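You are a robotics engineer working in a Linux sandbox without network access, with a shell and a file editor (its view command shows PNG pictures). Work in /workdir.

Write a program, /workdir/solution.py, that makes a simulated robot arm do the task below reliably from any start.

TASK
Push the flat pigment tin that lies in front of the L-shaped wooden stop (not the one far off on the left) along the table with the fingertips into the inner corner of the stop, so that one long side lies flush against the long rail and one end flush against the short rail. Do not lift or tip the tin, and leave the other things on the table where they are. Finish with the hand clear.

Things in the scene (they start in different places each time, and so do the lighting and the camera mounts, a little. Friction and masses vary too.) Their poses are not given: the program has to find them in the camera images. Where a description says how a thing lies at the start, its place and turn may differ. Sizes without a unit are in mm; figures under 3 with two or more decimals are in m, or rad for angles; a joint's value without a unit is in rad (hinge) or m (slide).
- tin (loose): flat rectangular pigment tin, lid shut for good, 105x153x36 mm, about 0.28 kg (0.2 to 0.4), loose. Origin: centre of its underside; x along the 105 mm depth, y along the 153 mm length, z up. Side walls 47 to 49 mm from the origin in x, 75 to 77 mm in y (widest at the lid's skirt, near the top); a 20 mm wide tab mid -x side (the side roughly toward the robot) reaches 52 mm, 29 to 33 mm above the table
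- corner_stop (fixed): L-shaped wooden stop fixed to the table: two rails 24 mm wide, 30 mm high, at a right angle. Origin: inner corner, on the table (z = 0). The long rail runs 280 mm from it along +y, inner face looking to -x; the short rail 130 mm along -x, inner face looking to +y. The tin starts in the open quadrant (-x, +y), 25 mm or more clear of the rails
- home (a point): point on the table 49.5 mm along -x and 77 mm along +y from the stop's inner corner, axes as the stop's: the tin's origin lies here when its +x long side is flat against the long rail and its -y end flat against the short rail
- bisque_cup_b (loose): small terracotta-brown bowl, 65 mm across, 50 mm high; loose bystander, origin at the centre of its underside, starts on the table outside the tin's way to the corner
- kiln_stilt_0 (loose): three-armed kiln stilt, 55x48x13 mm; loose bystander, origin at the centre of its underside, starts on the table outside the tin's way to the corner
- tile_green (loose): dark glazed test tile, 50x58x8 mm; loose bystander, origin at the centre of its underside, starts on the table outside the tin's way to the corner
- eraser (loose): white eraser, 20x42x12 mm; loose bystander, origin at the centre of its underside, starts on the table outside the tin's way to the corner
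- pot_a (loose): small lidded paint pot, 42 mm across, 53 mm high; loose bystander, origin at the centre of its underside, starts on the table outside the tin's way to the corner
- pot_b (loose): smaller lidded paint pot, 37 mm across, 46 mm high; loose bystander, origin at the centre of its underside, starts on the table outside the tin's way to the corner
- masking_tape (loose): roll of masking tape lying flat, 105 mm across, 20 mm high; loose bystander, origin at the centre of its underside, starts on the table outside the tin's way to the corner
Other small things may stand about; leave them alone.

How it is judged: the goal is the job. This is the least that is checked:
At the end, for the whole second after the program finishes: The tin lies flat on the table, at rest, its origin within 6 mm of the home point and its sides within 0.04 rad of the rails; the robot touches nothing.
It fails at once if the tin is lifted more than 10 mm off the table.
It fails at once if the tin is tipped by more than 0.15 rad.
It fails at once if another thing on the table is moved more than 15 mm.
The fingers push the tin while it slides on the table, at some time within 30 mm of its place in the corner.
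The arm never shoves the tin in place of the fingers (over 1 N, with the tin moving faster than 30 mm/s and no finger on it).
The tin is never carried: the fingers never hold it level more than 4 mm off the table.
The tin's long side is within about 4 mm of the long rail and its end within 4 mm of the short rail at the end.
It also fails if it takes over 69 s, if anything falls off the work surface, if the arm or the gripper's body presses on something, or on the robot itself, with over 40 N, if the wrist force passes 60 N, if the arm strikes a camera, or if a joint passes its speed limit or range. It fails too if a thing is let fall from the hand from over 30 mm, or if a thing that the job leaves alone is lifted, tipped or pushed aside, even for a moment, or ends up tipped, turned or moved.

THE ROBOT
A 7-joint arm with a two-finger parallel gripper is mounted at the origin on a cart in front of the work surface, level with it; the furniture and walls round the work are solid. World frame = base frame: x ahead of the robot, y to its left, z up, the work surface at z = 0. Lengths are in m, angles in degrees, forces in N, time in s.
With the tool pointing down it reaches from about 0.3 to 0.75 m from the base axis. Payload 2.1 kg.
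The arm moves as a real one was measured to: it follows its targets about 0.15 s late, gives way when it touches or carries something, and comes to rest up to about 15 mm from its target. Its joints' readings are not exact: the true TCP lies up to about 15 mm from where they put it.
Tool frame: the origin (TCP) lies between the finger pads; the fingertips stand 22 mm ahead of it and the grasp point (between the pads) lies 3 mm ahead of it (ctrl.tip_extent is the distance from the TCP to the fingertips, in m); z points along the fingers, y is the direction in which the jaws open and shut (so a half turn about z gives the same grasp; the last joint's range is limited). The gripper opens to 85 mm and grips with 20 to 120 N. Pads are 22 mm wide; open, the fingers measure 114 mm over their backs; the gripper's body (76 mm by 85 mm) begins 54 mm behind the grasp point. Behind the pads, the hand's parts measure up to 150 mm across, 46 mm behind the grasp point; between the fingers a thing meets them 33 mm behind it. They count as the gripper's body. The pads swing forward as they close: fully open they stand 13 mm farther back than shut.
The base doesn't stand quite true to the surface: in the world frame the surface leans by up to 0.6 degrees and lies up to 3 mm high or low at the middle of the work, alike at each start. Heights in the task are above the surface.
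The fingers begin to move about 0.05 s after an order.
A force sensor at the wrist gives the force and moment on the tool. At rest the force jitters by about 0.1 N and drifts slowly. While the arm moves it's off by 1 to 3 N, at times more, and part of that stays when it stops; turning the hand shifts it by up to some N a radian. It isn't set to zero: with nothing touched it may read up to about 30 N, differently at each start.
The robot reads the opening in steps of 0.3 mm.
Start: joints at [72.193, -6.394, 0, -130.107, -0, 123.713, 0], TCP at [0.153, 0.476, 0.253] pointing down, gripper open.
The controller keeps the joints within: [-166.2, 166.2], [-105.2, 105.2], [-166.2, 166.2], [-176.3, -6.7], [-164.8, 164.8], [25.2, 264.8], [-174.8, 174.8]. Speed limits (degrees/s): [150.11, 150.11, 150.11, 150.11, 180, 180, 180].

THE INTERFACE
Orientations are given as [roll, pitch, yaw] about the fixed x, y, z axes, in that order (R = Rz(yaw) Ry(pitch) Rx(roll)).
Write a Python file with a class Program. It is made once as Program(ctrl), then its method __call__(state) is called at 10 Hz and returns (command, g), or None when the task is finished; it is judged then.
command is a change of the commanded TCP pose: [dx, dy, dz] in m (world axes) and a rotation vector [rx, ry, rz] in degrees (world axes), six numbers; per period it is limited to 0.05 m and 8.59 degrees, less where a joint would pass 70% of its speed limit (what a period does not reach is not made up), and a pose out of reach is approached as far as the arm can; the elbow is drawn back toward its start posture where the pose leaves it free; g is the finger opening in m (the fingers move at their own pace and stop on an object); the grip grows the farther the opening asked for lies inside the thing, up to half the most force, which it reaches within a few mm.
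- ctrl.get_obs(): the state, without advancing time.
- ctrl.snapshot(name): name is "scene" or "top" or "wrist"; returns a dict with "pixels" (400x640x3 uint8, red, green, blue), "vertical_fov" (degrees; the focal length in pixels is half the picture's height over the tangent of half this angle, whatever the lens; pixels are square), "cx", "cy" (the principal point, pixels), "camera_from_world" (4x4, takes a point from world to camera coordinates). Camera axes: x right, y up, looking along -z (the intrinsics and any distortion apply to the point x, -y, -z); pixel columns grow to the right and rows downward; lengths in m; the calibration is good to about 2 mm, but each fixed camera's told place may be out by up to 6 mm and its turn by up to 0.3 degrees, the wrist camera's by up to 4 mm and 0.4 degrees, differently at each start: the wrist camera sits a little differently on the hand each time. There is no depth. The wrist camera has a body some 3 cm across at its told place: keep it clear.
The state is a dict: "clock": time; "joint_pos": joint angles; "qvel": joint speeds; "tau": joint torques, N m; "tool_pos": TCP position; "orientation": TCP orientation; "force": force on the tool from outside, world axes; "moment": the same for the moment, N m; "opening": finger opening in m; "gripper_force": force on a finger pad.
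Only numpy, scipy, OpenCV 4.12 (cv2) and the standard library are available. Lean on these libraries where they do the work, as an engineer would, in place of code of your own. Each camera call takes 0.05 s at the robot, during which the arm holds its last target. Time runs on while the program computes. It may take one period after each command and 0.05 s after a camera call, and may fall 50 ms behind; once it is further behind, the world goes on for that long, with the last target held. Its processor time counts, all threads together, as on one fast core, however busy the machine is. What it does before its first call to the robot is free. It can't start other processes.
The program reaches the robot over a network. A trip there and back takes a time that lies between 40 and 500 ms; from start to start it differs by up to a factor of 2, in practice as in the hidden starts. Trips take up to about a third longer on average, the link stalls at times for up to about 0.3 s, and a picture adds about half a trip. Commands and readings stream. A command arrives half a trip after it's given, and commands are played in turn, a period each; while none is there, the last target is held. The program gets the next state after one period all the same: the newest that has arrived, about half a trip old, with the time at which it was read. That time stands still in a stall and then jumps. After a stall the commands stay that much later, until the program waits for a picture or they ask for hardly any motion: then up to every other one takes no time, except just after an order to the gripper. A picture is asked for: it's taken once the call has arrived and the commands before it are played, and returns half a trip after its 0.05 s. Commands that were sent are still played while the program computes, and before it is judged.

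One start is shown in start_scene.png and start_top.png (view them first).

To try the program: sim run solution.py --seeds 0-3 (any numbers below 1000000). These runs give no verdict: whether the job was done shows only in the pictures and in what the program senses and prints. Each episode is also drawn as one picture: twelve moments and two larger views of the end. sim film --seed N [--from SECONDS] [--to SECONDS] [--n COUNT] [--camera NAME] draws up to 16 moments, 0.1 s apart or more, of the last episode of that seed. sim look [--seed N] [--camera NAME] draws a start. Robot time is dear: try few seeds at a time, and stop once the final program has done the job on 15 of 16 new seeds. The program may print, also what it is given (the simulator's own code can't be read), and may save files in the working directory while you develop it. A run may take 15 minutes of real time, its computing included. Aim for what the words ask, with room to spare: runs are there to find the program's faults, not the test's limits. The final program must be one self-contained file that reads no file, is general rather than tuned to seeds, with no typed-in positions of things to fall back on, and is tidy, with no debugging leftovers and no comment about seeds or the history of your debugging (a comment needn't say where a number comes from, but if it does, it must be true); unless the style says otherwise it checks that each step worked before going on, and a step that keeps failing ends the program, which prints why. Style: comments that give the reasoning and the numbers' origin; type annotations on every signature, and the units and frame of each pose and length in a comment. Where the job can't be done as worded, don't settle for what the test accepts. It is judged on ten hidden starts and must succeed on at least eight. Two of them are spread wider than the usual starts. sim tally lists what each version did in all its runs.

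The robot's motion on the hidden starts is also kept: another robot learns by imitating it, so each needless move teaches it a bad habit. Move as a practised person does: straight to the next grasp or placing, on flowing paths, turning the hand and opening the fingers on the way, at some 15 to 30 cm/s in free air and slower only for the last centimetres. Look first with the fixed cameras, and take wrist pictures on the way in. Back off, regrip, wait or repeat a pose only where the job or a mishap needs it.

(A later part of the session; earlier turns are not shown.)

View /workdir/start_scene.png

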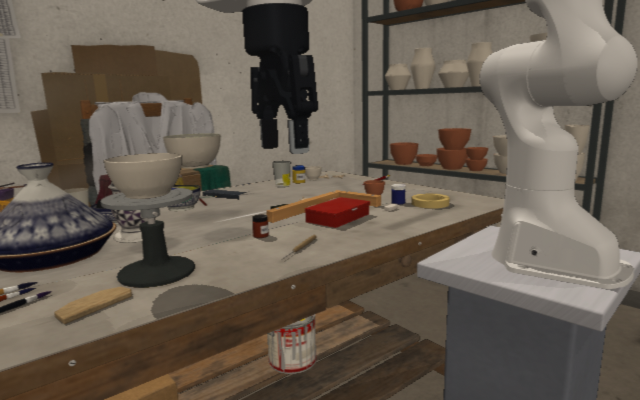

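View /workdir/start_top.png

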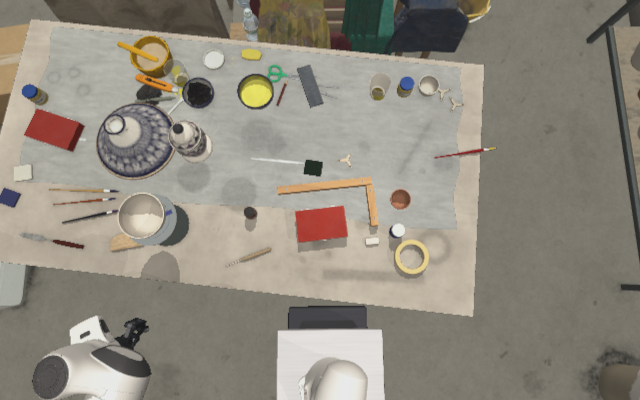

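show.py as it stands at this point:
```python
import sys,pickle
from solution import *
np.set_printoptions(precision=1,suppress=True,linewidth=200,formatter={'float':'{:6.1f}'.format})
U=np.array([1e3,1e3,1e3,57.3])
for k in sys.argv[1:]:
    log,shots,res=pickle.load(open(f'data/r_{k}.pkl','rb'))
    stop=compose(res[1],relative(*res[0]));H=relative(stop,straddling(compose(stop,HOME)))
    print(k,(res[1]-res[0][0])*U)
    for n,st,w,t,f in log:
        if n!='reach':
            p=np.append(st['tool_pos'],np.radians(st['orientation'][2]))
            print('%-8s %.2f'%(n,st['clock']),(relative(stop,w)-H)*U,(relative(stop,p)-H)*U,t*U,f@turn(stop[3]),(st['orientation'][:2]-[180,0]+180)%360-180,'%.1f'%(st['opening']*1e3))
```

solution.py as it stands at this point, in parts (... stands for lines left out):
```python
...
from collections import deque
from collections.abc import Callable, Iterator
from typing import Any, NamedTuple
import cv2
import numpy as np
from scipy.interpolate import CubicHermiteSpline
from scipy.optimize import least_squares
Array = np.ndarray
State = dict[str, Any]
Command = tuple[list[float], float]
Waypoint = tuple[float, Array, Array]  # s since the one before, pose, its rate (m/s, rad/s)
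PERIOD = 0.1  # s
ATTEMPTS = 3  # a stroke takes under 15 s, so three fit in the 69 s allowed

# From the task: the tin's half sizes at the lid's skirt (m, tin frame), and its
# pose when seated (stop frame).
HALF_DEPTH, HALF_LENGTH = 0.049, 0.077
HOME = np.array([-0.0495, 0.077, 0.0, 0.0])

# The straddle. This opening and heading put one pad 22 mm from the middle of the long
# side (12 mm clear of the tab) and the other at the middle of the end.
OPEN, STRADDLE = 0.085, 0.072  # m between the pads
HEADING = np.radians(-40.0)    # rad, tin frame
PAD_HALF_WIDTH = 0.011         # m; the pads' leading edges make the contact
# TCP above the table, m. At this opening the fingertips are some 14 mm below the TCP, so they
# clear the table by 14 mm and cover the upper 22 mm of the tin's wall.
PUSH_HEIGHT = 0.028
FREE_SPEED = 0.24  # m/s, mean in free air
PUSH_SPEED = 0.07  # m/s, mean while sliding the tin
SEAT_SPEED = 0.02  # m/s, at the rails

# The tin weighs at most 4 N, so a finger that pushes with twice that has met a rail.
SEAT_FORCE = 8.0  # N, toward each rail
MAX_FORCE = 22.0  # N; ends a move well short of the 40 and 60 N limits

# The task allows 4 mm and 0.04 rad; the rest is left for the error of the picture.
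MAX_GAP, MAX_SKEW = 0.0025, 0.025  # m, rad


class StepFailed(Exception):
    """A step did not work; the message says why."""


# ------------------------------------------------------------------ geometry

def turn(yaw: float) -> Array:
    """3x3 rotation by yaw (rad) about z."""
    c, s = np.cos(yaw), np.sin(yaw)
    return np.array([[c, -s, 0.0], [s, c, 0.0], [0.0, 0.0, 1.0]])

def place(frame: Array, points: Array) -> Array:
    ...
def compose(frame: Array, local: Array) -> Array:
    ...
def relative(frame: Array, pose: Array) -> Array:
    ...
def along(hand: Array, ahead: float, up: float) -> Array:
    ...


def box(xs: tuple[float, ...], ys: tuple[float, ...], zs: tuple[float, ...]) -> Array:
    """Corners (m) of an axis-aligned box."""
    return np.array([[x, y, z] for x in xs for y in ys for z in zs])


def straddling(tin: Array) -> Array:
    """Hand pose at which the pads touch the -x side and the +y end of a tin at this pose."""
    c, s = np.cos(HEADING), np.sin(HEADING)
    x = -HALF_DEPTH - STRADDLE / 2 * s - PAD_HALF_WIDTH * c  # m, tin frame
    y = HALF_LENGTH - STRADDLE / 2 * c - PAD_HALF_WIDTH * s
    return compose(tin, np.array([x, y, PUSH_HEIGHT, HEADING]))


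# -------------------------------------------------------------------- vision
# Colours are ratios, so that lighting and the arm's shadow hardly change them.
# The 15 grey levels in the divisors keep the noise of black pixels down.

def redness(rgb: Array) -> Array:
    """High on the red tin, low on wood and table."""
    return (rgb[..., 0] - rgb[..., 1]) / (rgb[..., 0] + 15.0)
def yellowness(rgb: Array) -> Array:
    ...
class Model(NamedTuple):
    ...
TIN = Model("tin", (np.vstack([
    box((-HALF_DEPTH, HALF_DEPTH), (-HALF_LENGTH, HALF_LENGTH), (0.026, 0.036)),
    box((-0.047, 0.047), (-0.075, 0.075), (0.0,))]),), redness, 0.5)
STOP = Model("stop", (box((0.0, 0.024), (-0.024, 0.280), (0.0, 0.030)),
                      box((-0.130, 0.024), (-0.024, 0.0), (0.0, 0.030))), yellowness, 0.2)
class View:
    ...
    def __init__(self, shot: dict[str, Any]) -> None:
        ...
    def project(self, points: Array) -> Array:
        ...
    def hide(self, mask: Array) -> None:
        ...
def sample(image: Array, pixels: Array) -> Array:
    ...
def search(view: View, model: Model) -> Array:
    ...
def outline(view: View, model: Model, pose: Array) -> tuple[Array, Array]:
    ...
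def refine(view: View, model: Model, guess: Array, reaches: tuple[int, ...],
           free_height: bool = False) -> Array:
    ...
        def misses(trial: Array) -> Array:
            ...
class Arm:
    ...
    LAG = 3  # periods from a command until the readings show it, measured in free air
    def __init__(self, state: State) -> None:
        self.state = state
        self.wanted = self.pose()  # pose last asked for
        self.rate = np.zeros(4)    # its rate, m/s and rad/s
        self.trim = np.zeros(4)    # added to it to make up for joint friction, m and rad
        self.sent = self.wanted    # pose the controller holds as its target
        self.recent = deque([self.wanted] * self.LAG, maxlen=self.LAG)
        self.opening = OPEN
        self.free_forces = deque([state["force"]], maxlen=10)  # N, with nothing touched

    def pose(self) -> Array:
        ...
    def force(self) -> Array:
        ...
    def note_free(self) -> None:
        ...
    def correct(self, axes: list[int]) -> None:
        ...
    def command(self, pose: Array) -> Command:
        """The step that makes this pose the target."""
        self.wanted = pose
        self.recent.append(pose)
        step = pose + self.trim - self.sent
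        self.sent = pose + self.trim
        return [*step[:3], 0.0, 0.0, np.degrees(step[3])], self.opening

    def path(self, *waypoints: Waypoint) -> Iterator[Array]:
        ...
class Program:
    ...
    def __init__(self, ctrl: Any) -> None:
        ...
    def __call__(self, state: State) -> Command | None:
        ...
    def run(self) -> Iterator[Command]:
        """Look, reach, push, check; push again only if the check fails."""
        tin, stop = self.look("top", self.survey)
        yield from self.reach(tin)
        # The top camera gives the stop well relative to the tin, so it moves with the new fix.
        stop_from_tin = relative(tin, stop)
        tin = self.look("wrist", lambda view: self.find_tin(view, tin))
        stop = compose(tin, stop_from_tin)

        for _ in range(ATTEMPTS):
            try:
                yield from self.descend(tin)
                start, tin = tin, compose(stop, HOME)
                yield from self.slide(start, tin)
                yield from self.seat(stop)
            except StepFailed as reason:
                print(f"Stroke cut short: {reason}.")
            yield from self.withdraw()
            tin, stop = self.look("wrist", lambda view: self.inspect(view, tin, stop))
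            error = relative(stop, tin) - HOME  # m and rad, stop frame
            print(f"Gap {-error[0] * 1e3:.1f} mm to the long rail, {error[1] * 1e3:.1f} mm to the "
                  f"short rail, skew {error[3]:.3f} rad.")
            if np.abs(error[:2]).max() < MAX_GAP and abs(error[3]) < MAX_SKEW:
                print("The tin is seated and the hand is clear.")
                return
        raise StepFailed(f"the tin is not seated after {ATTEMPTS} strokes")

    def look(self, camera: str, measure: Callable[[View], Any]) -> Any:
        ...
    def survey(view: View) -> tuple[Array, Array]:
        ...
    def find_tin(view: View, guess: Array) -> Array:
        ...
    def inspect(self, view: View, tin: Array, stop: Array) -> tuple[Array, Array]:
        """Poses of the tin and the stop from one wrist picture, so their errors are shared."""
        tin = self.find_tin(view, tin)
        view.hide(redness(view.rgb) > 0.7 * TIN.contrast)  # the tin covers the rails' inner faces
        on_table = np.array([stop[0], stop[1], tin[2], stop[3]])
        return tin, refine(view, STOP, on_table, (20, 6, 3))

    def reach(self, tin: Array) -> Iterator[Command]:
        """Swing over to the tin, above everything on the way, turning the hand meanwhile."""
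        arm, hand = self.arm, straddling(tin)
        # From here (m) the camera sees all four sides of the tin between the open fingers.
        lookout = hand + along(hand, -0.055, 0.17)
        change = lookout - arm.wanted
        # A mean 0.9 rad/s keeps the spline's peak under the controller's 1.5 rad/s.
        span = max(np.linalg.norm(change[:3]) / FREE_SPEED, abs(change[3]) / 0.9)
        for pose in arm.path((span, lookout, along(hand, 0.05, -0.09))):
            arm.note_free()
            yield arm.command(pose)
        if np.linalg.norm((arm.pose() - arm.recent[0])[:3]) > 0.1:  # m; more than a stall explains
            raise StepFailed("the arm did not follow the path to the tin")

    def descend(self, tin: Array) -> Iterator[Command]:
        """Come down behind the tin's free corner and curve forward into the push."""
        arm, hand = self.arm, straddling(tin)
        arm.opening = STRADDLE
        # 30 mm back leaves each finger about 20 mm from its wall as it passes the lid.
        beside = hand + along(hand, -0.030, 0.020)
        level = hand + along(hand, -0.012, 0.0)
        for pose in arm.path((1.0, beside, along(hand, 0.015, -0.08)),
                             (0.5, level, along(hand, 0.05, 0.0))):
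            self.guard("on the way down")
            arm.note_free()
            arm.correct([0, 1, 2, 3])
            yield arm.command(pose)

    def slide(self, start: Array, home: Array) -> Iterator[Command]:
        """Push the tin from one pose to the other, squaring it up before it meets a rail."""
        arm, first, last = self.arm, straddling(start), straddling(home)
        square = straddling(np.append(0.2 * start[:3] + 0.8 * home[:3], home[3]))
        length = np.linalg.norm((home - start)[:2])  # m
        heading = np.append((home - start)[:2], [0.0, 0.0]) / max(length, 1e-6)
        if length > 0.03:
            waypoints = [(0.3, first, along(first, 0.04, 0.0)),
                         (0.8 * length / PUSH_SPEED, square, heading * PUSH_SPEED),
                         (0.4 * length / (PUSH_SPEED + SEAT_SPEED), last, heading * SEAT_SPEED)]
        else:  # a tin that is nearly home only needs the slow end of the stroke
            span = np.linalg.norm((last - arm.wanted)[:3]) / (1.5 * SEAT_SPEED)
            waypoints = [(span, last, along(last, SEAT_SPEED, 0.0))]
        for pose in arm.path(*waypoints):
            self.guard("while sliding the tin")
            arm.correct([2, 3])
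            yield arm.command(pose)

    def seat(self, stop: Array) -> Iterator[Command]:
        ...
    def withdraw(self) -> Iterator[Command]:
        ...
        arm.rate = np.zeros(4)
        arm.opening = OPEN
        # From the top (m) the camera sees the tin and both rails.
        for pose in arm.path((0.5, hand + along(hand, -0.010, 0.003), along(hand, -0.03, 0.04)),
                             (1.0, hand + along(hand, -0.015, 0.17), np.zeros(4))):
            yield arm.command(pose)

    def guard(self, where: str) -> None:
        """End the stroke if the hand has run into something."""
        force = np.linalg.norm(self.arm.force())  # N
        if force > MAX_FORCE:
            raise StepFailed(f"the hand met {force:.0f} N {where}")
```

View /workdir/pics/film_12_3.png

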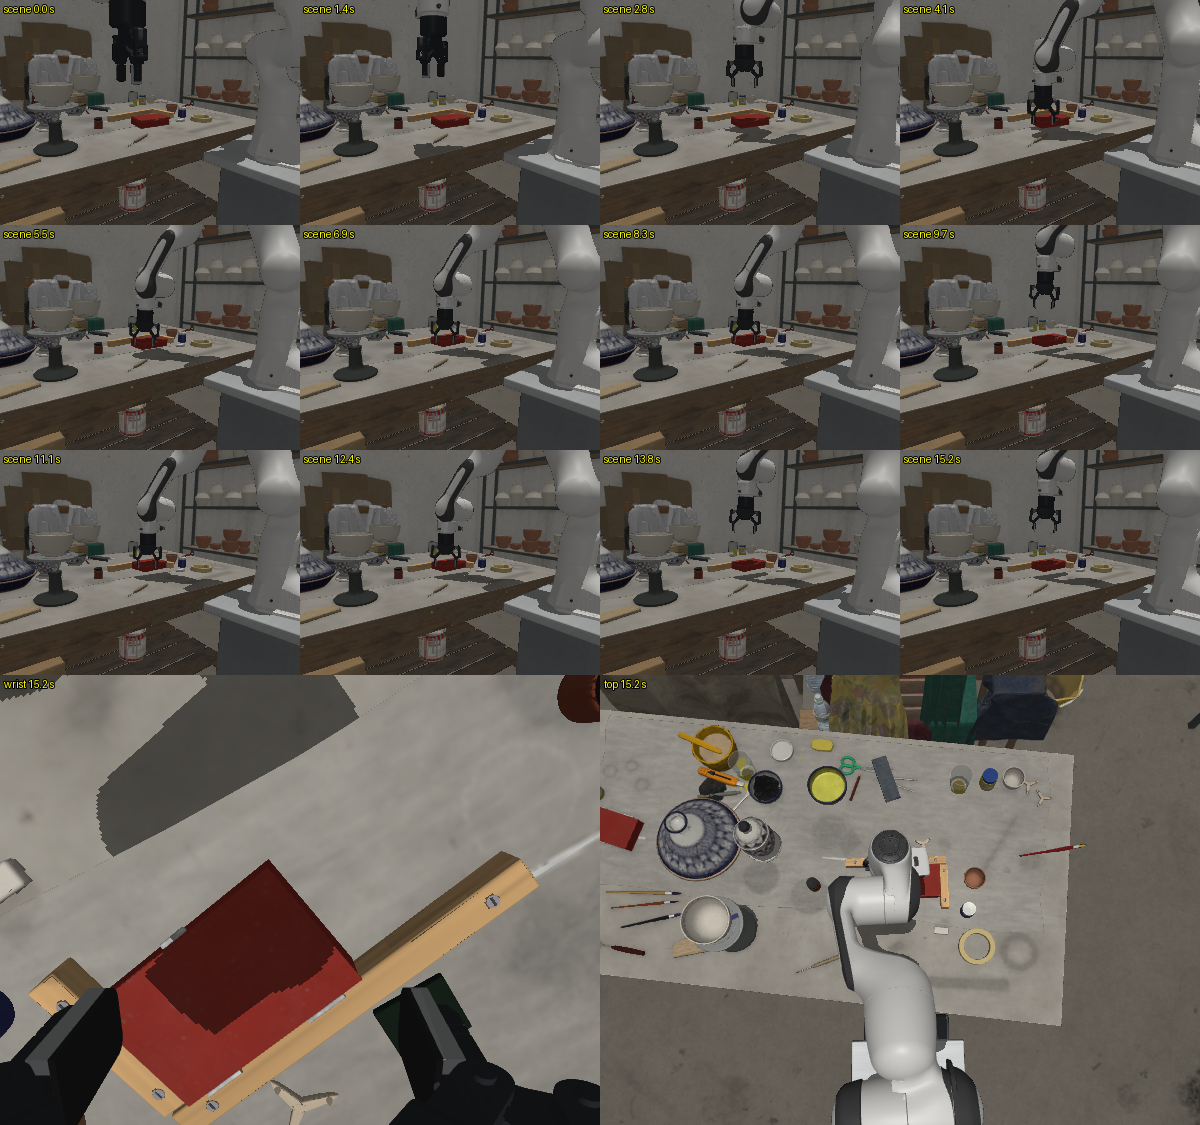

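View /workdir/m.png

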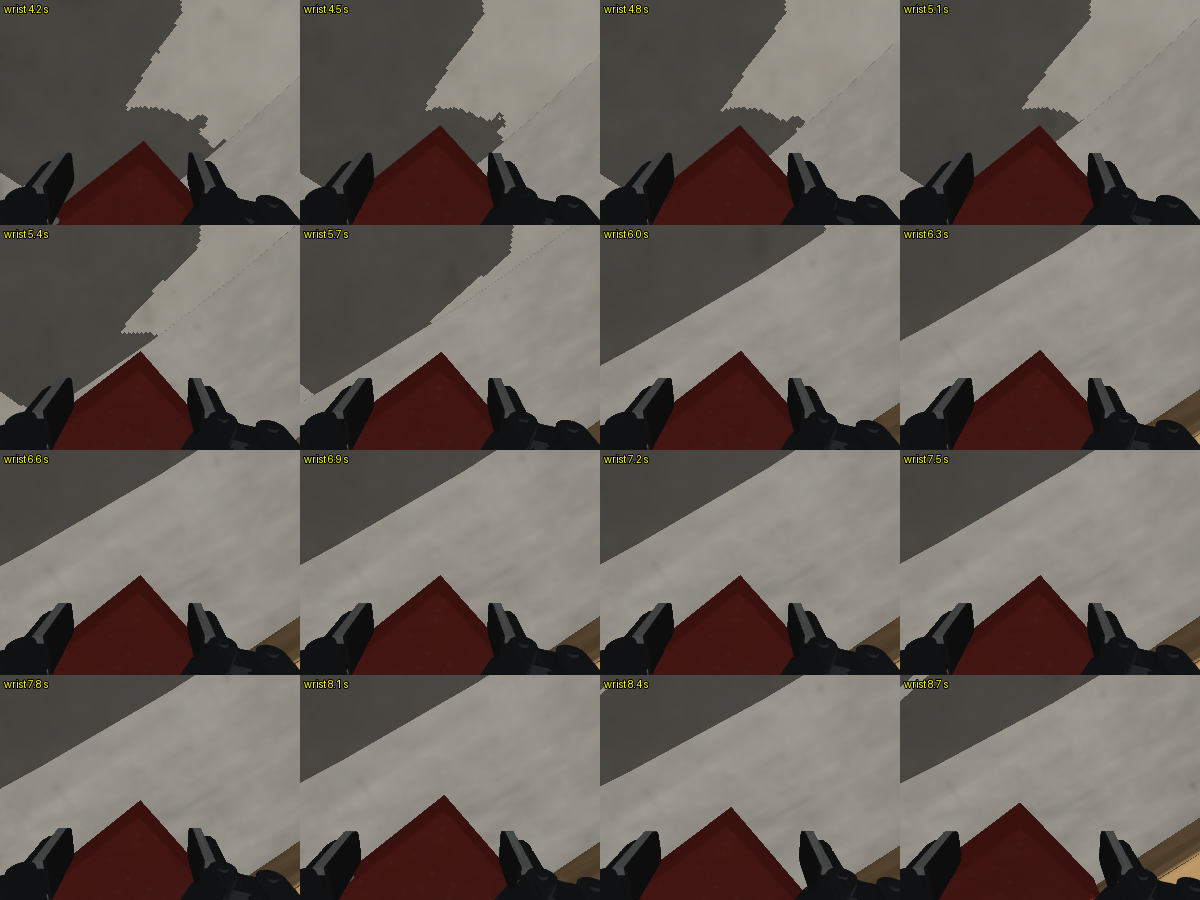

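```bash
cd /workdir; cat > ed.py <<'E'
s=open('solution.py').read()
def rep(a,b):
    global s
    assert s.count(a)==1,a
    s=s.replace(a,b)
def between(a,b,new):
    global s
    i=s.index(a);j=s.index(b,i) if b else len(s);s=s[:i]+new+s[j:]
between("# The straddle.","# The task allows",'''# The straddle. Fully open at this heading, one pad is 21 mm from the middle of the long
# side (11 mm clear of the tab) and the other 15 mm from the middle of the end.
OPENING = 0.085              # m between the pads
HEADING = np.radians(-49.0)  # rad, tin frame
PAD_HALF_WIDTH = 0.011       # m; the pads' leading edges make the contact
# TCP above the table, m. Open, the fingertips are 22 - 13 = 9 mm below the TCP, so they
# clear the table by 15 mm and cover the upper 21 mm of the tin's wall.
PUSH_HEIGHT = 0.024
# Hand pose (tin frame) at which the pads touch the -x side and the +y end.
STRADDLE = np.array([
    -HALF_DEPTH - OPENING / 2 * np.sin(HEADING) - PAD_HALF_WIDTH * np.cos(HEADING),
    HALF_LENGTH - OPENING / 2 * np.cos(HEADING) - PAD_HALF_WIDTH * np.sin(HEADING),
    PUSH_HEIGHT, HEADING])
# The brisk part of the stroke ends at this tin pose (stop frame): short of the rails by
# about the error of the fix, and nearer the long one, which should square the tin first.
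NEAR_HOME = HOME + np.array([-0.010, 0.016, 0.0, 0.0])

FREE_SPEED = 0.24  # m/s, mean in free air
PUSH_SPEED = 0.07  # m/s, mean while sliding the tin
SEAT_SPEED = 0.03  # m/s, at most toward either rail

# The tin weighs at most 4 N. Leaning lightly on one rail, it slides under the firm push
# for any friction up to 1, so if it stands still it has met the other rail.
FIRM, LIGHT = 8.0, 3.0  # N
MAX_FORCE = 20.0        # N; ends a stroke well short of the 40 and 60 N limits

''')
between("def straddling","# ------------------------------------------------------"+"-------------- vision","")
rep("        self.opening = OPEN\n","")
rep("], self.opening","], OPENING")
rep('''                start, tin = tin, compose(stop, HOME)
                yield from self.slide(start, tin)
                yield from self.seat(stop)
            except StepFailed as reason:
                print(f"Stroke cut short: {reason}.")
''','''                try:
                    yield from self.slide(tin, stop)
                    yield from self.seat(stop, np.array([FIRM, LIGHT]), "long")
                    yield from self.seat(stop, np.array([LIGHT, FIRM]), "short")
                finally:  # however far the stroke got, the tin went along with the fingers
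                    tin = compose(self.arm.pose(), relative(STRADDLE, np.zeros(4)))
            except StepFailed as reason:
                print(f"Stroke cut short: {reason}.")
''')
rep("(20, 6, 3)","(28, 8, 3)")
rep("        arm.opening = STRADDLE\n","")
s=s.replace("straddling(tin)","compose(tin, STRADDLE)")
between("    def slide(","    def guard(",'''    def slide(self, tin: Array, stop: Array) -> Iterator[Command]:
        """Push the tin nearly home, turning it square with the rails on the way."""
        arm, first = self.arm, compose(tin, STRADDLE)
        now = relative(stop, tin)
        # Fingers cannot pull: a tin already nearer to a rail than NEAR_HOME keeps that distance.
        goal = np.array([max(now[0], NEAR_HOME[0]), min(now[1], NEAR_HOME[1]), 0.0, 0.0])
        last = compose(compose(stop, goal), STRADDLE)
        waypoints = [(0.3, first, along(first, 0.04, 0.0))]
        length = np.linalg.norm((goal - now)[:2])  # m
        if length > 0.01:  # anything less is left to the rails
            waypoints.append((max(length / PUSH_SPEED, 0.5), last, along(last, SEAT_SPEED, 0.0)))
        for pose in arm.path(*waypoints):
            self.guard("while sliding the tin")
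            arm.correct([2, 3])
            yield arm.command(pose)

    def seat(self, stop: Array, forces: Array, rail: str) -> Iterator[Command]:
        """Push with these forces (N) toward the long and short rail, until the firm one is met."""
        arm, firm = self.arm, forces.argmax()
        toward = turn(stop[3])[:, :2].T * [[1], [-1]]  # world directions to the two rails
        places = deque(maxlen=3)  # m toward the firmly pushed rail, over the last 0.2 s
        clock = None
        for _ in range(40):  # 4 s
            self.guard("at the rails")
            step = np.zeros(3)  # m, world
            if arm.state["clock"] != clock:  # in a stall of the link, do not push on blindly
                clock = arm.state["clock"]
                push = -toward @ arm.force()  # N
                places.append(toward[firm] @ arm.pose()[:3])
                still = len(places) == places.maxlen and np.ptp(places) < 0.0006
                if still and push[firm] > 0.8 * FIRM:
                    return
                # The arm yields about 1.5 mm/N; a third of that a period is stable with the lag.
                most = SEAT_SPEED * PERIOD
                step = np.clip(0.0005 * (forces - push), -most, most) @ toward
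                # Under load the hand tends to dive, which would pin the tin to the table.
                step[2] = np.clip(0.0003 * (arm.force()[2] - LIGHT), 0.0, 0.001)
            yield arm.command(arm.wanted + np.append(step, 0.0))
        raise StepFailed(f"the tin did not come to rest against the {rail} rail")

    def withdraw(self) -> Iterator[Command]:
        """Draw back from the tin, so that no pad can drag it up, and curve upward."""
        arm = self.arm
        hand = np.append(arm.pose()[:3], arm.wanted[3])
        arm.rate = np.zeros(4)
        # Joint friction lets the hand stray some 15 mm forward as it starts to rise, so it first
        # goes back twice that. From the top (m) the camera sees the tin and both rails.
        for pose in arm.path((0.6, hand + along(hand, -0.030, 0.008), along(hand, -0.05, 0.06)),
                             (1.0, hand + along(hand, -0.042, 0.19), np.zeros(4))):
            yield arm.command(pose)

''')
open('solution.py','w').write(s)
E
python3 ed.py; sed -i 's/straddling(compose(stop,HOME))/compose(compose(stop,HOME),STRADDLE)/; s/if n!=.reach.:/if n in ("seat","withdraw"):/; s/,t\*U,f@/,f@/' show.py
cat solution.py devtail.py > dev.py; sim run dev.py --seeds 2-5 | tee o.txt; python3 show.py $(awk '/ log /{print $2}' o.txt)
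```

```text
seed 2: ran (11.06 s)
  peaks (forces smoothed over 0.04 s; joint_speed as a share of its limit): {'wrist_N': 12.84, 'joint_speed': 0.27}
  printed:
    Gap -1.0 mm to the long rail, 0.3 mm to the short rail, skew -0.001 rad.
    The tin is seated and the hand is clear.
    log 549658
seed 3: ran (11.02 s)
  peaks (forces smoothed over 0.04 s; joint_speed as a share of its limit): {'wrist_N': 12.31, 'joint_speed': 0.25}
  printed:
    Gap -1.4 mm to the long rail, 1.1 mm to the short rail, skew -0.004 rad.
    The tin is seated and the hand is clear.
    log 548051
seed 4: ran (10.92 s)
  peaks (forces smoothed over 0.04 s; joint_speed as a share of its limit): {'wrist_N': 11.64, 'joint_speed': 0.23}
  printed:
    Gap -1.2 mm to the long rail, 1.4 mm to the short rail, skew -0.004 rad.
    The tin is seated and the hand is clear.
    log 567671
seed 5: ran (11.57 s)
  peaks (forces smoothed over 0.04 s; joint_speed as a share of its limit): {'wrist_N': 11.52, 'joint_speed': 0.29}
  printed:
    Gap -1.1 mm to the long rail, 0.8 mm to the short rail, skew 0.000 rad.
    The tin is seated and the hand is clear.
    log 555260
seed 2 drawn, picture: /workdir/pics/film_16_2.png
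seed 3 drawn, picture: /workdir/pics/film_16_3.png
seed 4 drawn, picture: /workdir/pics/film_16_4.png
seed 5 drawn, picture: /workdir/pics/film_16_5.png
4 run
549658 [   5.6  -19.4    3.6    0.6]
seat     6.41 [  -7.0   14.6    0.0    0.0] [ -18.1   25.9    1.2   -0.9] [  -0.9    0.3    0.4] [  -0.5    0.1] 85.1
seat     6.52 [  -4.0   13.2    0.0    0.0] [ -15.1   22.1    1.1   -0.2] [  -0.7    0.1    0.8] [  -0.4    0.0] 85.1
seat     6.62 [  -1.0   11.5    0.0    0.0] [ -12.5   19.8    1.0    0.2] [  -1.2   -0.3    0.4] [  -0.2    0.0] 85.1
seat     6.71 [   2.0   10.4    0.0    0.0] [ -10.1   19.0    1.1    0.3] [  -0.9    0.8    0.4] [  -0.1   -0.0] 85.1
seat     6.81 [   3.1    9.2    0.4    0.0] [  -8.9   18.9    1.0    0.3] [  -5.8    0.5    4.2] [  -0.0    0.0] 85.1
seat     6.92 [   3.4    8.5    0.5    0.0] [  -8.7   18.7    1.1    0.2] [  -7.5    1.7    3.5] [  -0.1    0.2] 85.1
seat     7.01 [   0.7    5.7    0.6    0.0] [  -8.6   18.5    1.1    0.2] [  -8.4    2.4    3.3] [  -0.3    0.3] 85.1
seat     7.11 [  -2.3    3.2    0.8    0.0] [  -8.5   18.4    1.0    0.1] [  -9.0    2.8    3.5] [  -0.4    0.5] 85.1
seat     7.22 [  -5.3    1.2    1.0    0.0] [  -8.5   18.3    0.9    0.1] [  -9.2    4.0    3.7] [  -0.4    0.6] 85.1
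seat     7.31 [  -8.3   -0.3    1.3    0.0] [  -8.5   18.1    0.9    0.0] [  -9.3    5.0    4.3] [  -0.4    0.7] 85.1
seat     7.42 [ -11.3   -1.8    2.3    0.0] [  -8.5   17.4    0.7   -0.0] [  -8.9    5.1    6.3] [  -0.4    0.7] 85.1
seat     7.51 [ -13.6   -3.2    3.3    0.0] [  -8.6   16.6    0.6   -0.1] [  -7.6    5.3    6.7] [  -0.4    0.8] 85.1
seat     7.61 [ -13.6   -5.8    3.4    0.0] [  -9.1   14.5    0.1   -0.1] [  -3.1    2.8    3.3] [  -0.5    0.8] 85.1
seat     7.71 [ -13.9   -8.4    3.7    0.0] [  -9.3   10.0   -0.9    0.1] [  -3.6    2.7    4.1] [  -0.7    0.8] 85.1
seat     7.82 [ -13.0   -9.8    3.7    0.0] [  -9.7    7.4   -0.7    0.3] [  -1.2    5.3    0.2] [  -0.7    0.8] 85.1
seat     7.92 [ -11.8  -10.9    3.7    0.0] [  -9.7    7.3   -0.7    0.4] [  -0.7    5.7    0.1] [  -0.6    0.8] 85.1
withdraw 8.01 [ -12.7   -8.4    3.2    0.0] [  -9.7    7.2   -0.8    0.5] [  -0.9    6.9    0.6] [  -0.6    0.8] 85.1
withdraw 8.11 [ -14.9   -2.0    2.0    0.0] [  -9.6    7.1   -0.8    0.5] [  -1.0    7.9    0.2] [  -0.5    0.8] 85.1
withdraw 8.21 [ -18.1    6.6    1.0    0.0] [  -9.7    7.2   -0.8    0.5] [  -1.1    6.8    0.1] [  -0.5    0.8] 85.1
withdraw 8.32 [ -21.9   15.9    1.0    0.0] [  -9.9    7.5   -0.8    0.5] [  -0.1    3.1    1.2] [  -0.5    0.9] 85.1
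withdraw 8.41 [ -25.8   24.2    2.8    0.0] [ -10.5    8.1   -1.3    0.8] [   0.9   -0.5    0.0] [  -0.6    0.8] 85.1
withdraw 8.52 [ -29.3   29.8    7.2    0.0] [ -13.8   12.3   -3.1    1.3] [   0.4   -1.8   -0.2] [  -0.7    0.9] 85.1
withdraw 8.62 [ -32.2   33.1   17.2    0.0] [ -17.7   21.9   -4.1    2.0] [  -0.1   -1.2   -1.7] [  -0.6    1.1] 85.1
withdraw 8.71 [ -34.4   35.6   33.8    0.0] [ -20.9   31.8   -3.5    2.4] [   0.5   -0.1   -1.8] [  -0.6    1.2] 85.1
withdraw 8.81 [ -35.9   37.3   55.4    0.0] [ -23.0   39.8    0.3    2.6] [   0.0   -0.2   -1.0] [  -0.4    1.0] 85.1
withdraw 8.92 [ -36.8   38.4   79.9    0.0] [ -22.3   44.4   10.4    2.7] [  -0.5    0.1   -1.9] [   0.2    0.7] 85.1
withdraw 9.02 [ -37.4   39.1  105.7    0.0] [ -19.6   46.7   27.1    2.7] [  -0.9   -0.7   -1.5] [   1.1    0.3] 85.1
withdraw 9.11 [ -37.6   39.3  130.9    0.0] [ -18.9   48.0   48.0    2.6] [  -0.1   -1.1   -1.4] [   1.5    0.1] 85.1
withdraw 9.22 [ -37.6   39.3  153.7    0.0] [ -19.7   49.3   77.6    2.7] [   1.3    0.1   -2.5] [   1.6    0.1] 85.1
withdraw 9.31 [ -37.5   39.1  172.2    0.0] [ -21.7   49.7  103.8    2.7] [   0.8   -0.1    0.0] [   1.6    0.1] 85.1
withdraw 9.41 [ -37.3   39.0  184.7    0.0] [ -24.8   49.0  130.4    2.7] [   0.2    0.8    0.7] [   1.6    0.1] 85.1
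withdraw 9.52 [ -37.2   38.9  189.2    0.0] [ -28.1   47.9  155.2    2.7] [  -0.3   -1.5   -0.7] [   1.6    0.1] 85.1
548051 [   8.6   -5.7    5.8    0.7]
seat     6.16 [  -7.0   14.5    0.0    0.0] [ -11.8   26.0   -0.2   -0.8] [  -0.8   -0.1    0.8] [   0.9   -0.9] 85.1
seat     6.26 [  -4.3   13.4    0.0    0.0] [  -8.3   22.8   -0.5   -0.3] [  -2.6    0.8    2.9] [   0.9   -0.8] 85.1
seat     6.36 [  -1.6   12.1    0.0    0.0] [  -7.3   19.9   -0.6   -0.0] [  -2.6    0.4    1.0] [   0.6   -0.7] 85.1
seat     6.46 [   0.8   10.2    0.0    0.0] [  -5.9   17.6   -0.7    0.1] [  -3.1   -0.7    1.9] [   0.5   -0.6] 85.1
seat     6.56 [   2.1    9.2    0.0    0.0] [  -4.5   15.9   -0.8    0.1] [  -5.4    1.1    2.9] [   0.3   -0.5] 85.1
seat     6.65 [   3.1    8.2    0.0    0.0] [  -4.4   15.9   -0.8    0.1] [  -6.0    1.0    2.4] [   0.1   -0.2] 85.1
seat     6.76 [   0.9    5.2    0.1    0.0] [  -4.3   15.7   -1.0    0.0] [  -7.3    1.9    3.3] [  -0.1    0.1] 85.1
seat     6.86 [  -1.7    2.4    0.1    0.0] [  -4.2   15.6   -1.0    0.0] [  -8.3    2.3    3.2] [  -0.2    0.3] 85.1
seat     6.95 [  -4.3    0.2    0.3    0.0] [  -4.3   15.5   -1.0   -0.0] [  -8.2    3.6    3.4] [  -0.3    0.4] 85.1
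seat     7.05 [  -6.9   -1.3    0.8    0.0] [  -4.3   15.3   -1.1   -0.1] [  -8.1    5.1    4.6] [  -0.2    0.5] 85.1
seat     7.15 [  -9.2   -2.6    1.3    0.0] [  -4.4   14.3   -1.1   -0.1] [  -7.6    5.4    4.9] [  -0.2    0.5] 85.1
seat     7.26 [ -11.7   -3.9    2.3    0.0] [  -4.5   12.0   -1.2   -0.1] [  -7.9    5.3    6.4] [  -0.2    0.6] 85.1
seat     7.35 [ -13.9   -5.1    3.3    0.0] [  -4.6   10.4   -1.3   -0.1] [  -7.6    5.5    7.5] [  -0.2    0.6] 85.1
seat     7.46 [ -14.8   -7.0    4.0    0.0] [  -4.8    8.6   -1.2   -0.0] [  -4.7    4.2    5.3] [  -0.2    0.6] 85.1
seat     7.55 [ -14.4   -9.6    4.1    0.0] [  -5.1    6.0   -1.2   -0.0] [  -2.2    2.8    3.1] [  -0.3    0.6] 85.1
seat     7.66 [ -12.9  -10.5    4.1    0.0] [  -5.4    2.9   -1.3    0.2] [  -0.1    6.3    1.4] [  -0.3    0.6] 85.1
seat     7.76 [ -11.7  -11.8    4.1    0.0] [  -5.5    2.9   -1.3    0.3] [  -0.5    5.5    1.4] [  -0.3    0.6] 85.1
seat     7.85 [ -10.4  -12.7    4.1    0.0] [  -5.5    2.8   -1.3    0.3] [  -0.4    6.2    1.5] [  -0.3    0.6] 85.1
withdraw 7.96 [ -11.0  -10.4    3.4    0.0] [  -5.5    2.7   -1.2    0.3] [  -0.6    7.0    1.5] [  -0.2    0.7] 85.1
withdraw 8.06 [ -12.8   -4.5    2.1    0.0] [  -5.5    2.7   -1.2    0.3] [  -0.5    7.8    1.5] [  -0.2    0.7] 85.1
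withdraw 8.15 [ -15.3    3.5    0.9    0.0] [  -5.5    2.8   -1.2    0.3] [  -0.7    7.0    1.5] [  -0.2    0.8] 85.1
withdraw 8.26 [ -18.4   12.2    0.7    0.0] [  -5.5    3.1   -1.3    0.4] [  -1.4    4.0    1.8] [  -0.1    0.8] 85.1
withdraw 8.36 [ -21.8   19.9    2.4    0.0] [  -5.9    3.5   -1.6    0.6] [   0.1   -0.3    0.8] [  -0.2    0.7] 85.1
withdraw 8.46 [ -25.1   25.4    6.8    0.0] [  -7.9    6.2   -2.8    1.1] [   0.4   -0.9    0.3] [  -0.4    0.9] 85.1
withdraw 8.55 [ -28.0   28.7   16.7    0.0] [ -10.3   13.2   -4.4    1.7] [   0.8   -0.7   -0.3] [  -0.4    1.1] 85.1
withdraw 8.66 [ -30.2   31.2   33.4    0.0] [ -12.7   23.5   -5.3    2.2] [   0.2    0.7   -0.4] [  -0.4    1.3] 85.1
withdraw 8.75 [ -31.7   32.9   54.9    0.0] [ -14.3   30.3   -3.2    2.4] [  -0.1    0.6   -1.4] [  -0.4    1.2] 85.1
withdraw 8.86 [ -32.6   34.0   79.5    0.0] [ -13.9   34.6    5.6    2.5] [  -0.2    0.2   -1.7] [   0.1    0.8] 85.1
withdraw 8.96 [ -33.2   34.6  105.3    0.0] [ -11.3   36.2   21.0    2.5] [   1.3   -0.3   -1.4] [   0.9    0.1] 85.1
withdraw 9.06 [ -33.4   34.9  130.4    0.0] [ -10.5   37.4   42.8    2.5] [   0.9    0.9   -1.4] [   1.2   -0.2] 85.1
withdraw 9.16 [ -33.4   34.9  153.2    0.0] [ -10.8   38.6   69.7    2.5] [   1.3    0.1    0.1] [   1.4   -0.2] 85.1
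withdraw 9.26 [ -33.2   34.7  171.7    0.0] [ -12.7   39.5   98.3    2.5] [  -0.1    0.4    0.0] [   1.5   -0.3] 85.1
withdraw 9.35 [ -33.1   34.5  184.2    0.0] [ -15.7   39.7  123.2    2.5] [  -0.2   -0.0    0.6] [   1.5   -0.3] 85.1
withdraw 9.46 [ -33.0   34.4  188.8    0.0] [ -19.2   39.6  149.3    2.5] [  -0.2   -0.6    0.7] [   1.6   -0.3] 85.1
567671 [  13.6  -14.6    1.8    1.7]
seat     6.05 [  -7.0   15.0    0.0    0.0] [ -11.6   27.9   -0.1   -1.3] [  -0.3    1.0    1.0] [   0.9   -0.8] 85.1
seat     6.15 [  -4.0   13.9    0.0    0.0] [  -8.1   24.0   -0.1   -0.5] [  -0.6    0.8    1.1] [   0.9   -0.8] 85.1
seat     6.25 [  -1.0   13.0    0.0    0.0] [  -5.5   21.6   -0.2    0.0] [  -1.5    1.1    1.7] [   0.9   -0.7] 85.1
seat     6.35 [   0.9   11.8    0.0    0.0] [  -4.6   21.2   -0.4    0.1] [  -4.1    0.7    2.9] [   0.7   -0.5] 85.1
seat     6.45 [   2.3   11.1    0.0    0.0] [  -4.5   21.0   -0.4    0.1] [  -5.3    1.5    2.6] [   0.4   -0.2] 85.1
seat     6.55 [   0.4    8.2    0.0    0.0] [  -4.4   20.9   -0.6    0.1] [  -6.6    2.2    3.0] [   0.1    0.0] 85.1
seat     6.65 [  -2.0    5.5    0.2    0.0] [  -4.3   20.7   -0.7    0.0] [  -7.8    2.6    3.6] [  -0.1    0.3] 85.1
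seat     6.75 [  -4.3    3.5    0.4    0.0] [  -4.3   20.5   -0.8   -0.0] [  -7.7    4.1    3.8] [  -0.2    0.5] 85.1
seat     6.85 [  -6.7    2.1    0.9    0.0] [  -4.3   20.2   -0.8   -0.1] [  -7.8    5.1    4.7] [  -0.1    0.6] 85.1
seat     6.95 [  -9.1    0.8    1.9    0.0] [  -4.3   18.8   -0.9   -0.2] [  -7.8    5.5    6.1] [  -0.1    0.7] 85.1
seat     7.05 [ -11.7   -0.5    2.9    0.0] [  -4.3   17.0   -1.0   -0.4] [  -8.2    5.4    6.8] [  -0.1    0.7] 85.1
seat     7.15 [ -13.9   -1.8    3.9    0.0] [  -4.3   15.8   -1.1   -0.5] [  -7.5    5.3    7.5] [  -0.2    0.8] 85.1
seat     7.25 [ -14.9   -3.6    4.5    0.0] [  -4.7   14.4   -1.0   -0.4] [  -5.0    4.4    5.0] [  -0.2    0.7] 85.1
seat     7.35 [ -14.6   -6.2    4.5    0.0] [  -5.1   11.3   -1.1   -0.2] [  -2.4    2.8    2.8] [  -0.3    0.7] 85.1
seat     7.45 [ -13.7   -9.0    4.5    0.0] [  -5.7    7.0   -1.7    0.1] [  -1.1    2.3    1.5] [  -0.5    0.6] 85.1
seat     7.55 [ -12.8  -12.0    4.5    0.0] [  -5.8    3.7   -1.7    0.2] [  -1.1    1.6    1.4] [  -0.6    0.6] 85.1
seat     7.65 [ -11.9  -14.0    4.5    0.0] [  -5.9    1.9   -1.7    0.3] [  -1.2    4.2    0.9] [  -0.6    0.6] 85.1
seat     7.75 [ -11.0  -15.4    4.5    0.0] [  -5.9    1.7   -1.7    0.4] [  -1.3    5.1    0.9] [  -0.5    0.7] 85.1
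withdraw 7.85 [ -11.6  -13.0    3.8    0.0] [  -5.9    1.6   -1.7    0.4] [  -1.5    6.7    1.0] [  -0.5    0.7] 85.1
withdraw 7.95 [ -13.3   -6.8    2.3    0.0] [  -5.9    1.4   -1.7    0.5] [  -1.8    8.3    0.9] [  -0.4    0.8] 85.1
withdraw 8.05 [ -15.8    1.6    0.9    0.0] [  -5.9    1.5   -1.7    0.5] [  -1.6    7.3    1.3] [  -0.4    0.9] 85.1
withdraw 8.15 [ -18.9   10.6    0.5    0.0] [  -5.9    1.9   -1.7    0.5] [  -1.8    3.8    1.7] [  -0.4    0.9] 85.1
withdraw 8.25 [ -22.2   18.7    2.0    0.0] [  -6.3    2.4   -1.9    0.7] [  -1.0    0.1    2.7] [  -0.4    0.9] 85.1
withdraw 8.35 [ -25.6   24.2    6.3    0.0] [  -7.8    5.5   -3.0    1.1] [   0.1   -0.3    0.8] [  -0.5    1.0] 85.1
withdraw 8.45 [ -28.5   27.5   16.3    0.0] [ -10.1   14.1   -4.4    1.8] [  -0.9   -0.5    0.9] [  -0.4    1.2] 85.1
withdraw 8.55 [ -30.6   30.0   33.0    0.0] [ -12.4   24.5   -5.1    2.3] [  -0.8    0.1   -0.3] [  -0.4    1.3] 85.1
withdraw 8.65 [ -32.1   31.7   54.5    0.0] [ -14.3   32.2   -2.4    2.5] [   0.1    0.5   -0.5] [  -0.3    1.2] 85.1
withdraw 8.75 [ -33.1   32.8   79.1    0.0] [ -14.0   36.1    6.2    2.6] [  -0.3    0.7   -1.3] [   0.1    0.8] 85.1
withdraw 8.85 [ -33.6   33.5  104.8    0.0] [ -11.2   37.8   22.0    2.6] [  -0.6    1.0   -0.6] [   0.9    0.2] 85.1
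withdraw 8.95 [ -33.8   33.7  130.0    0.0] [ -10.1   38.9   44.1    2.5] [   1.0    1.3   -0.3] [   1.4   -0.1] 85.1
withdraw 9.05 [ -33.8   33.7  152.8    0.0] [ -10.7   40.2   71.0    2.6] [  -1.0    0.3    1.1] [   1.5   -0.2] 85.1
withdraw 9.15 [ -33.7   33.5  171.3    0.0] [ -12.4   41.0   99.7    2.6] [   0.7    0.0    2.2] [   1.6   -0.2] 85.1
withdraw 9.25 [ -33.5   33.4  183.8    0.0] [ -15.4   41.0  126.7    2.6] [   1.1   -0.4    0.4] [   1.6   -0.2] 85.1
withdraw 9.35 [ -33.5   33.3  188.3    0.0] [ -18.7   40.7  150.1    2.6] [  -0.2    0.3    2.2] [   1.6   -0.2] 85.1
555260 [  11.3   -7.6    1.2    0.5]
seat     6.38 [  -7.1   14.9    0.0    0.0] [ -13.6   27.6   -0.1   -1.0] [  -2.1    0.9    1.8] [   1.1   -0.5] 85.1
seat     6.47 [  -5.2   13.5    0.0    0.0] [ -13.1   24.6   -0.3   -0.4] [  -4.4    0.1    1.3] [   0.6   -0.3] 85.1
seat     6.58 [  -4.0   11.8    0.0    0.0] [ -12.7   21.9   -0.5    0.0] [  -5.5   -0.3    3.0] [   0.4   -0.1] 85.1
seat     6.67 [  -3.1   10.3    0.0    0.0] [ -12.2   20.1   -0.6    0.1] [  -6.2    0.0    2.4] [   0.2   -0.0] 85.1
seat     6.78 [  -3.0    8.9    0.0    0.0] [ -11.8   19.2   -0.7    0.1] [  -7.7    0.0    2.8] [  -0.0    0.1] 85.1
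seat     6.88 [  -2.6    7.5    0.0    0.0] [ -11.2   17.8   -0.8    0.1] [  -7.4    0.3    2.6] [  -0.1    0.2] 85.1
seat     6.97 [  -2.2    5.8    0.0    0.0] [ -10.2   15.7   -0.8    0.2] [  -7.1   -0.5    2.5] [  -0.2    0.1] 85.1
seat     7.08 [  -1.5    3.7    0.0    0.0] [  -9.1   13.2   -0.8    0.2] [  -6.6   -1.2    2.3] [  -0.2    0.1] 85.1
seat     7.17 [  -0.5    1.7    0.0    0.0] [  -7.9   11.1   -0.8    0.3] [  -6.0   -1.0    2.3] [  -0.2    0.0] 85.1
seat     7.28 [   1.2   -0.5    0.0    0.0] [  -6.6    9.5   -0.8    0.3] [  -4.7   -1.4    2.3] [  -0.1   -0.0] 85.1
seat     7.38 [   3.3   -2.4    0.0    0.0] [  -5.1    7.9   -0.7    0.4] [  -3.8   -0.7    1.5] [  -0.1   -0.0] 85.1
seat     7.47 [   4.0   -3.6    0.1    0.0] [  -4.8    7.6   -0.8    0.3] [  -6.7    0.6    3.4] [  -0.1    0.0] 85.1
seat     7.58 [   1.6   -6.3    0.1    0.0] [  -4.6    7.4   -0.7    0.3] [  -7.7    2.5    2.7] [  -0.0    0.1] 85.1
seat     7.67 [  -1.1   -8.6    0.1    0.0] [  -4.5    7.2   -0.7    0.2] [  -8.4    3.5    2.7] [  -0.1    0.2] 85.1
seat     7.78 [  -3.9  -10.6    0.2    0.0] [  -4.5    6.9   -0.7    0.2] [  -8.5    3.9    3.2] [  -0.1    0.3] 85.1
seat     7.88 [  -6.7  -12.7    0.5    0.0] [  -4.5    5.6   -0.8    0.1] [  -8.7    3.7    4.1] [  -0.2    0.3] 85.1
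seat     7.97 [  -9.5  -14.4    1.3    0.0] [  -4.5    4.1   -1.0    0.0] [  -8.6    4.6    5.8] [  -0.3    0.4] 85.1
seat     8.07 [ -11.5  -16.1    2.3    0.0] [  -4.6    2.9   -1.3   -0.0] [  -7.0    4.6    6.2] [  -0.3    0.4] 85.1
seat     8.18 [ -11.3  -18.4    2.3    0.0] [  -5.3    0.5   -2.2    0.2] [  -2.6    3.4    1.1] [  -0.4    0.5] 85.1
seat     8.28 [ -11.2  -19.2    2.3    0.0] [  -5.4   -0.0   -2.4    0.5] [  -2.8    6.4    2.3] [  -0.4    0.5] 85.1
seat     8.38 [ -10.5  -19.6    2.3    0.0] [  -5.5   -0.1   -2.3    0.5] [  -1.6    7.3    0.8] [  -0.4    0.6] 85.1
withdraw 8.47 [ -11.1  -17.0    1.7    0.0] [  -5.5   -0.3   -2.3    0.6] [  -1.8    8.8    1.4] [  -0.4    0.6] 85.1
withdraw 8.57 [ -12.8  -10.4    0.5    0.0] [  -5.5   -0.3   -2.3    0.6] [  -1.7    9.0    1.3] [  -0.4    0.6] 85.1
withdraw 8.68 [ -15.4   -1.4   -0.5    0.0] [  -5.5   -0.2   -2.3    0.6] [  -1.6    8.3    1.4] [  -0.4    0.6] 85.1
withdraw 8.78 [ -18.4    8.1   -0.5    0.0] [  -5.6    0.0   -2.3    0.6] [  -1.0    5.2    1.8] [  -0.4    0.7] 85.1
withdraw 8.88 [ -21.8   16.6    1.3    0.0] [  -6.1    0.4   -2.6    0.7] [   0.2    0.6    1.5] [  -0.4    0.7] 85.1
withdraw 8.97 [ -25.1   22.4    5.7    0.0] [  -8.4    2.4   -3.7    1.2] [  -0.1   -1.4    0.3] [  -0.6    0.7] 85.1
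withdraw 9.07 [ -28.0   25.7   15.6    0.0] [ -12.2   10.0   -4.5    1.9] [  -0.4   -1.1    0.4] [  -0.6    0.9] 85.1
withdraw 9.18 [ -30.2   28.1   32.3    0.0] [ -15.8   20.8   -4.4    2.5] [  -0.7    0.2    0.8] [  -0.6    1.0] 85.1
withdraw 9.28 [ -31.7   29.9   53.8    0.0] [ -18.1   30.0   -2.7    2.7] [  -0.7    0.1   -0.5] [  -0.4    1.0] 85.1
withdraw 9.38 [ -32.6   31.0   78.4    0.0] [ -17.3   35.6    3.7    2.8] [  -0.6    1.1   -1.2] [   0.1    0.7] 85.1
withdraw 9.47 [ -33.2   31.6  104.2    0.0] [ -14.4   38.7   17.0    2.8] [  -1.1   -0.6   -1.0] [   0.9    0.3] 85.1
withdraw 9.57 [ -33.4   31.9  129.4    0.0] [ -13.1   40.3   37.6    2.8] [  -1.0   -0.8   -1.1] [   1.3    0.2] 85.1
withdraw 9.68 [ -33.4   31.8  152.2    0.0] [ -13.2   41.8   64.2    2.8] [   0.7   -0.1    1.0] [   1.4    0.1] 85.1
withdraw 9.78 [ -33.2   31.7  170.7    0.0] [ -14.9   42.5   93.0    2.8] [   0.7   -1.2    0.4] [   1.5    0.2] 85.1
withdraw 9.88 [ -33.1   31.5  183.1    0.0] [ -17.8   42.0  120.7    2.8] [  -0.8    0.3    0.4] [   1.5    0.2] 85.1
withdraw 9.97 [ -33.0   31.4  187.7    0.0] [ -21.0   41.0  145.1    2.8] [  -0.9    0.0    1.5] [   1.6    0.2] 85.1
```

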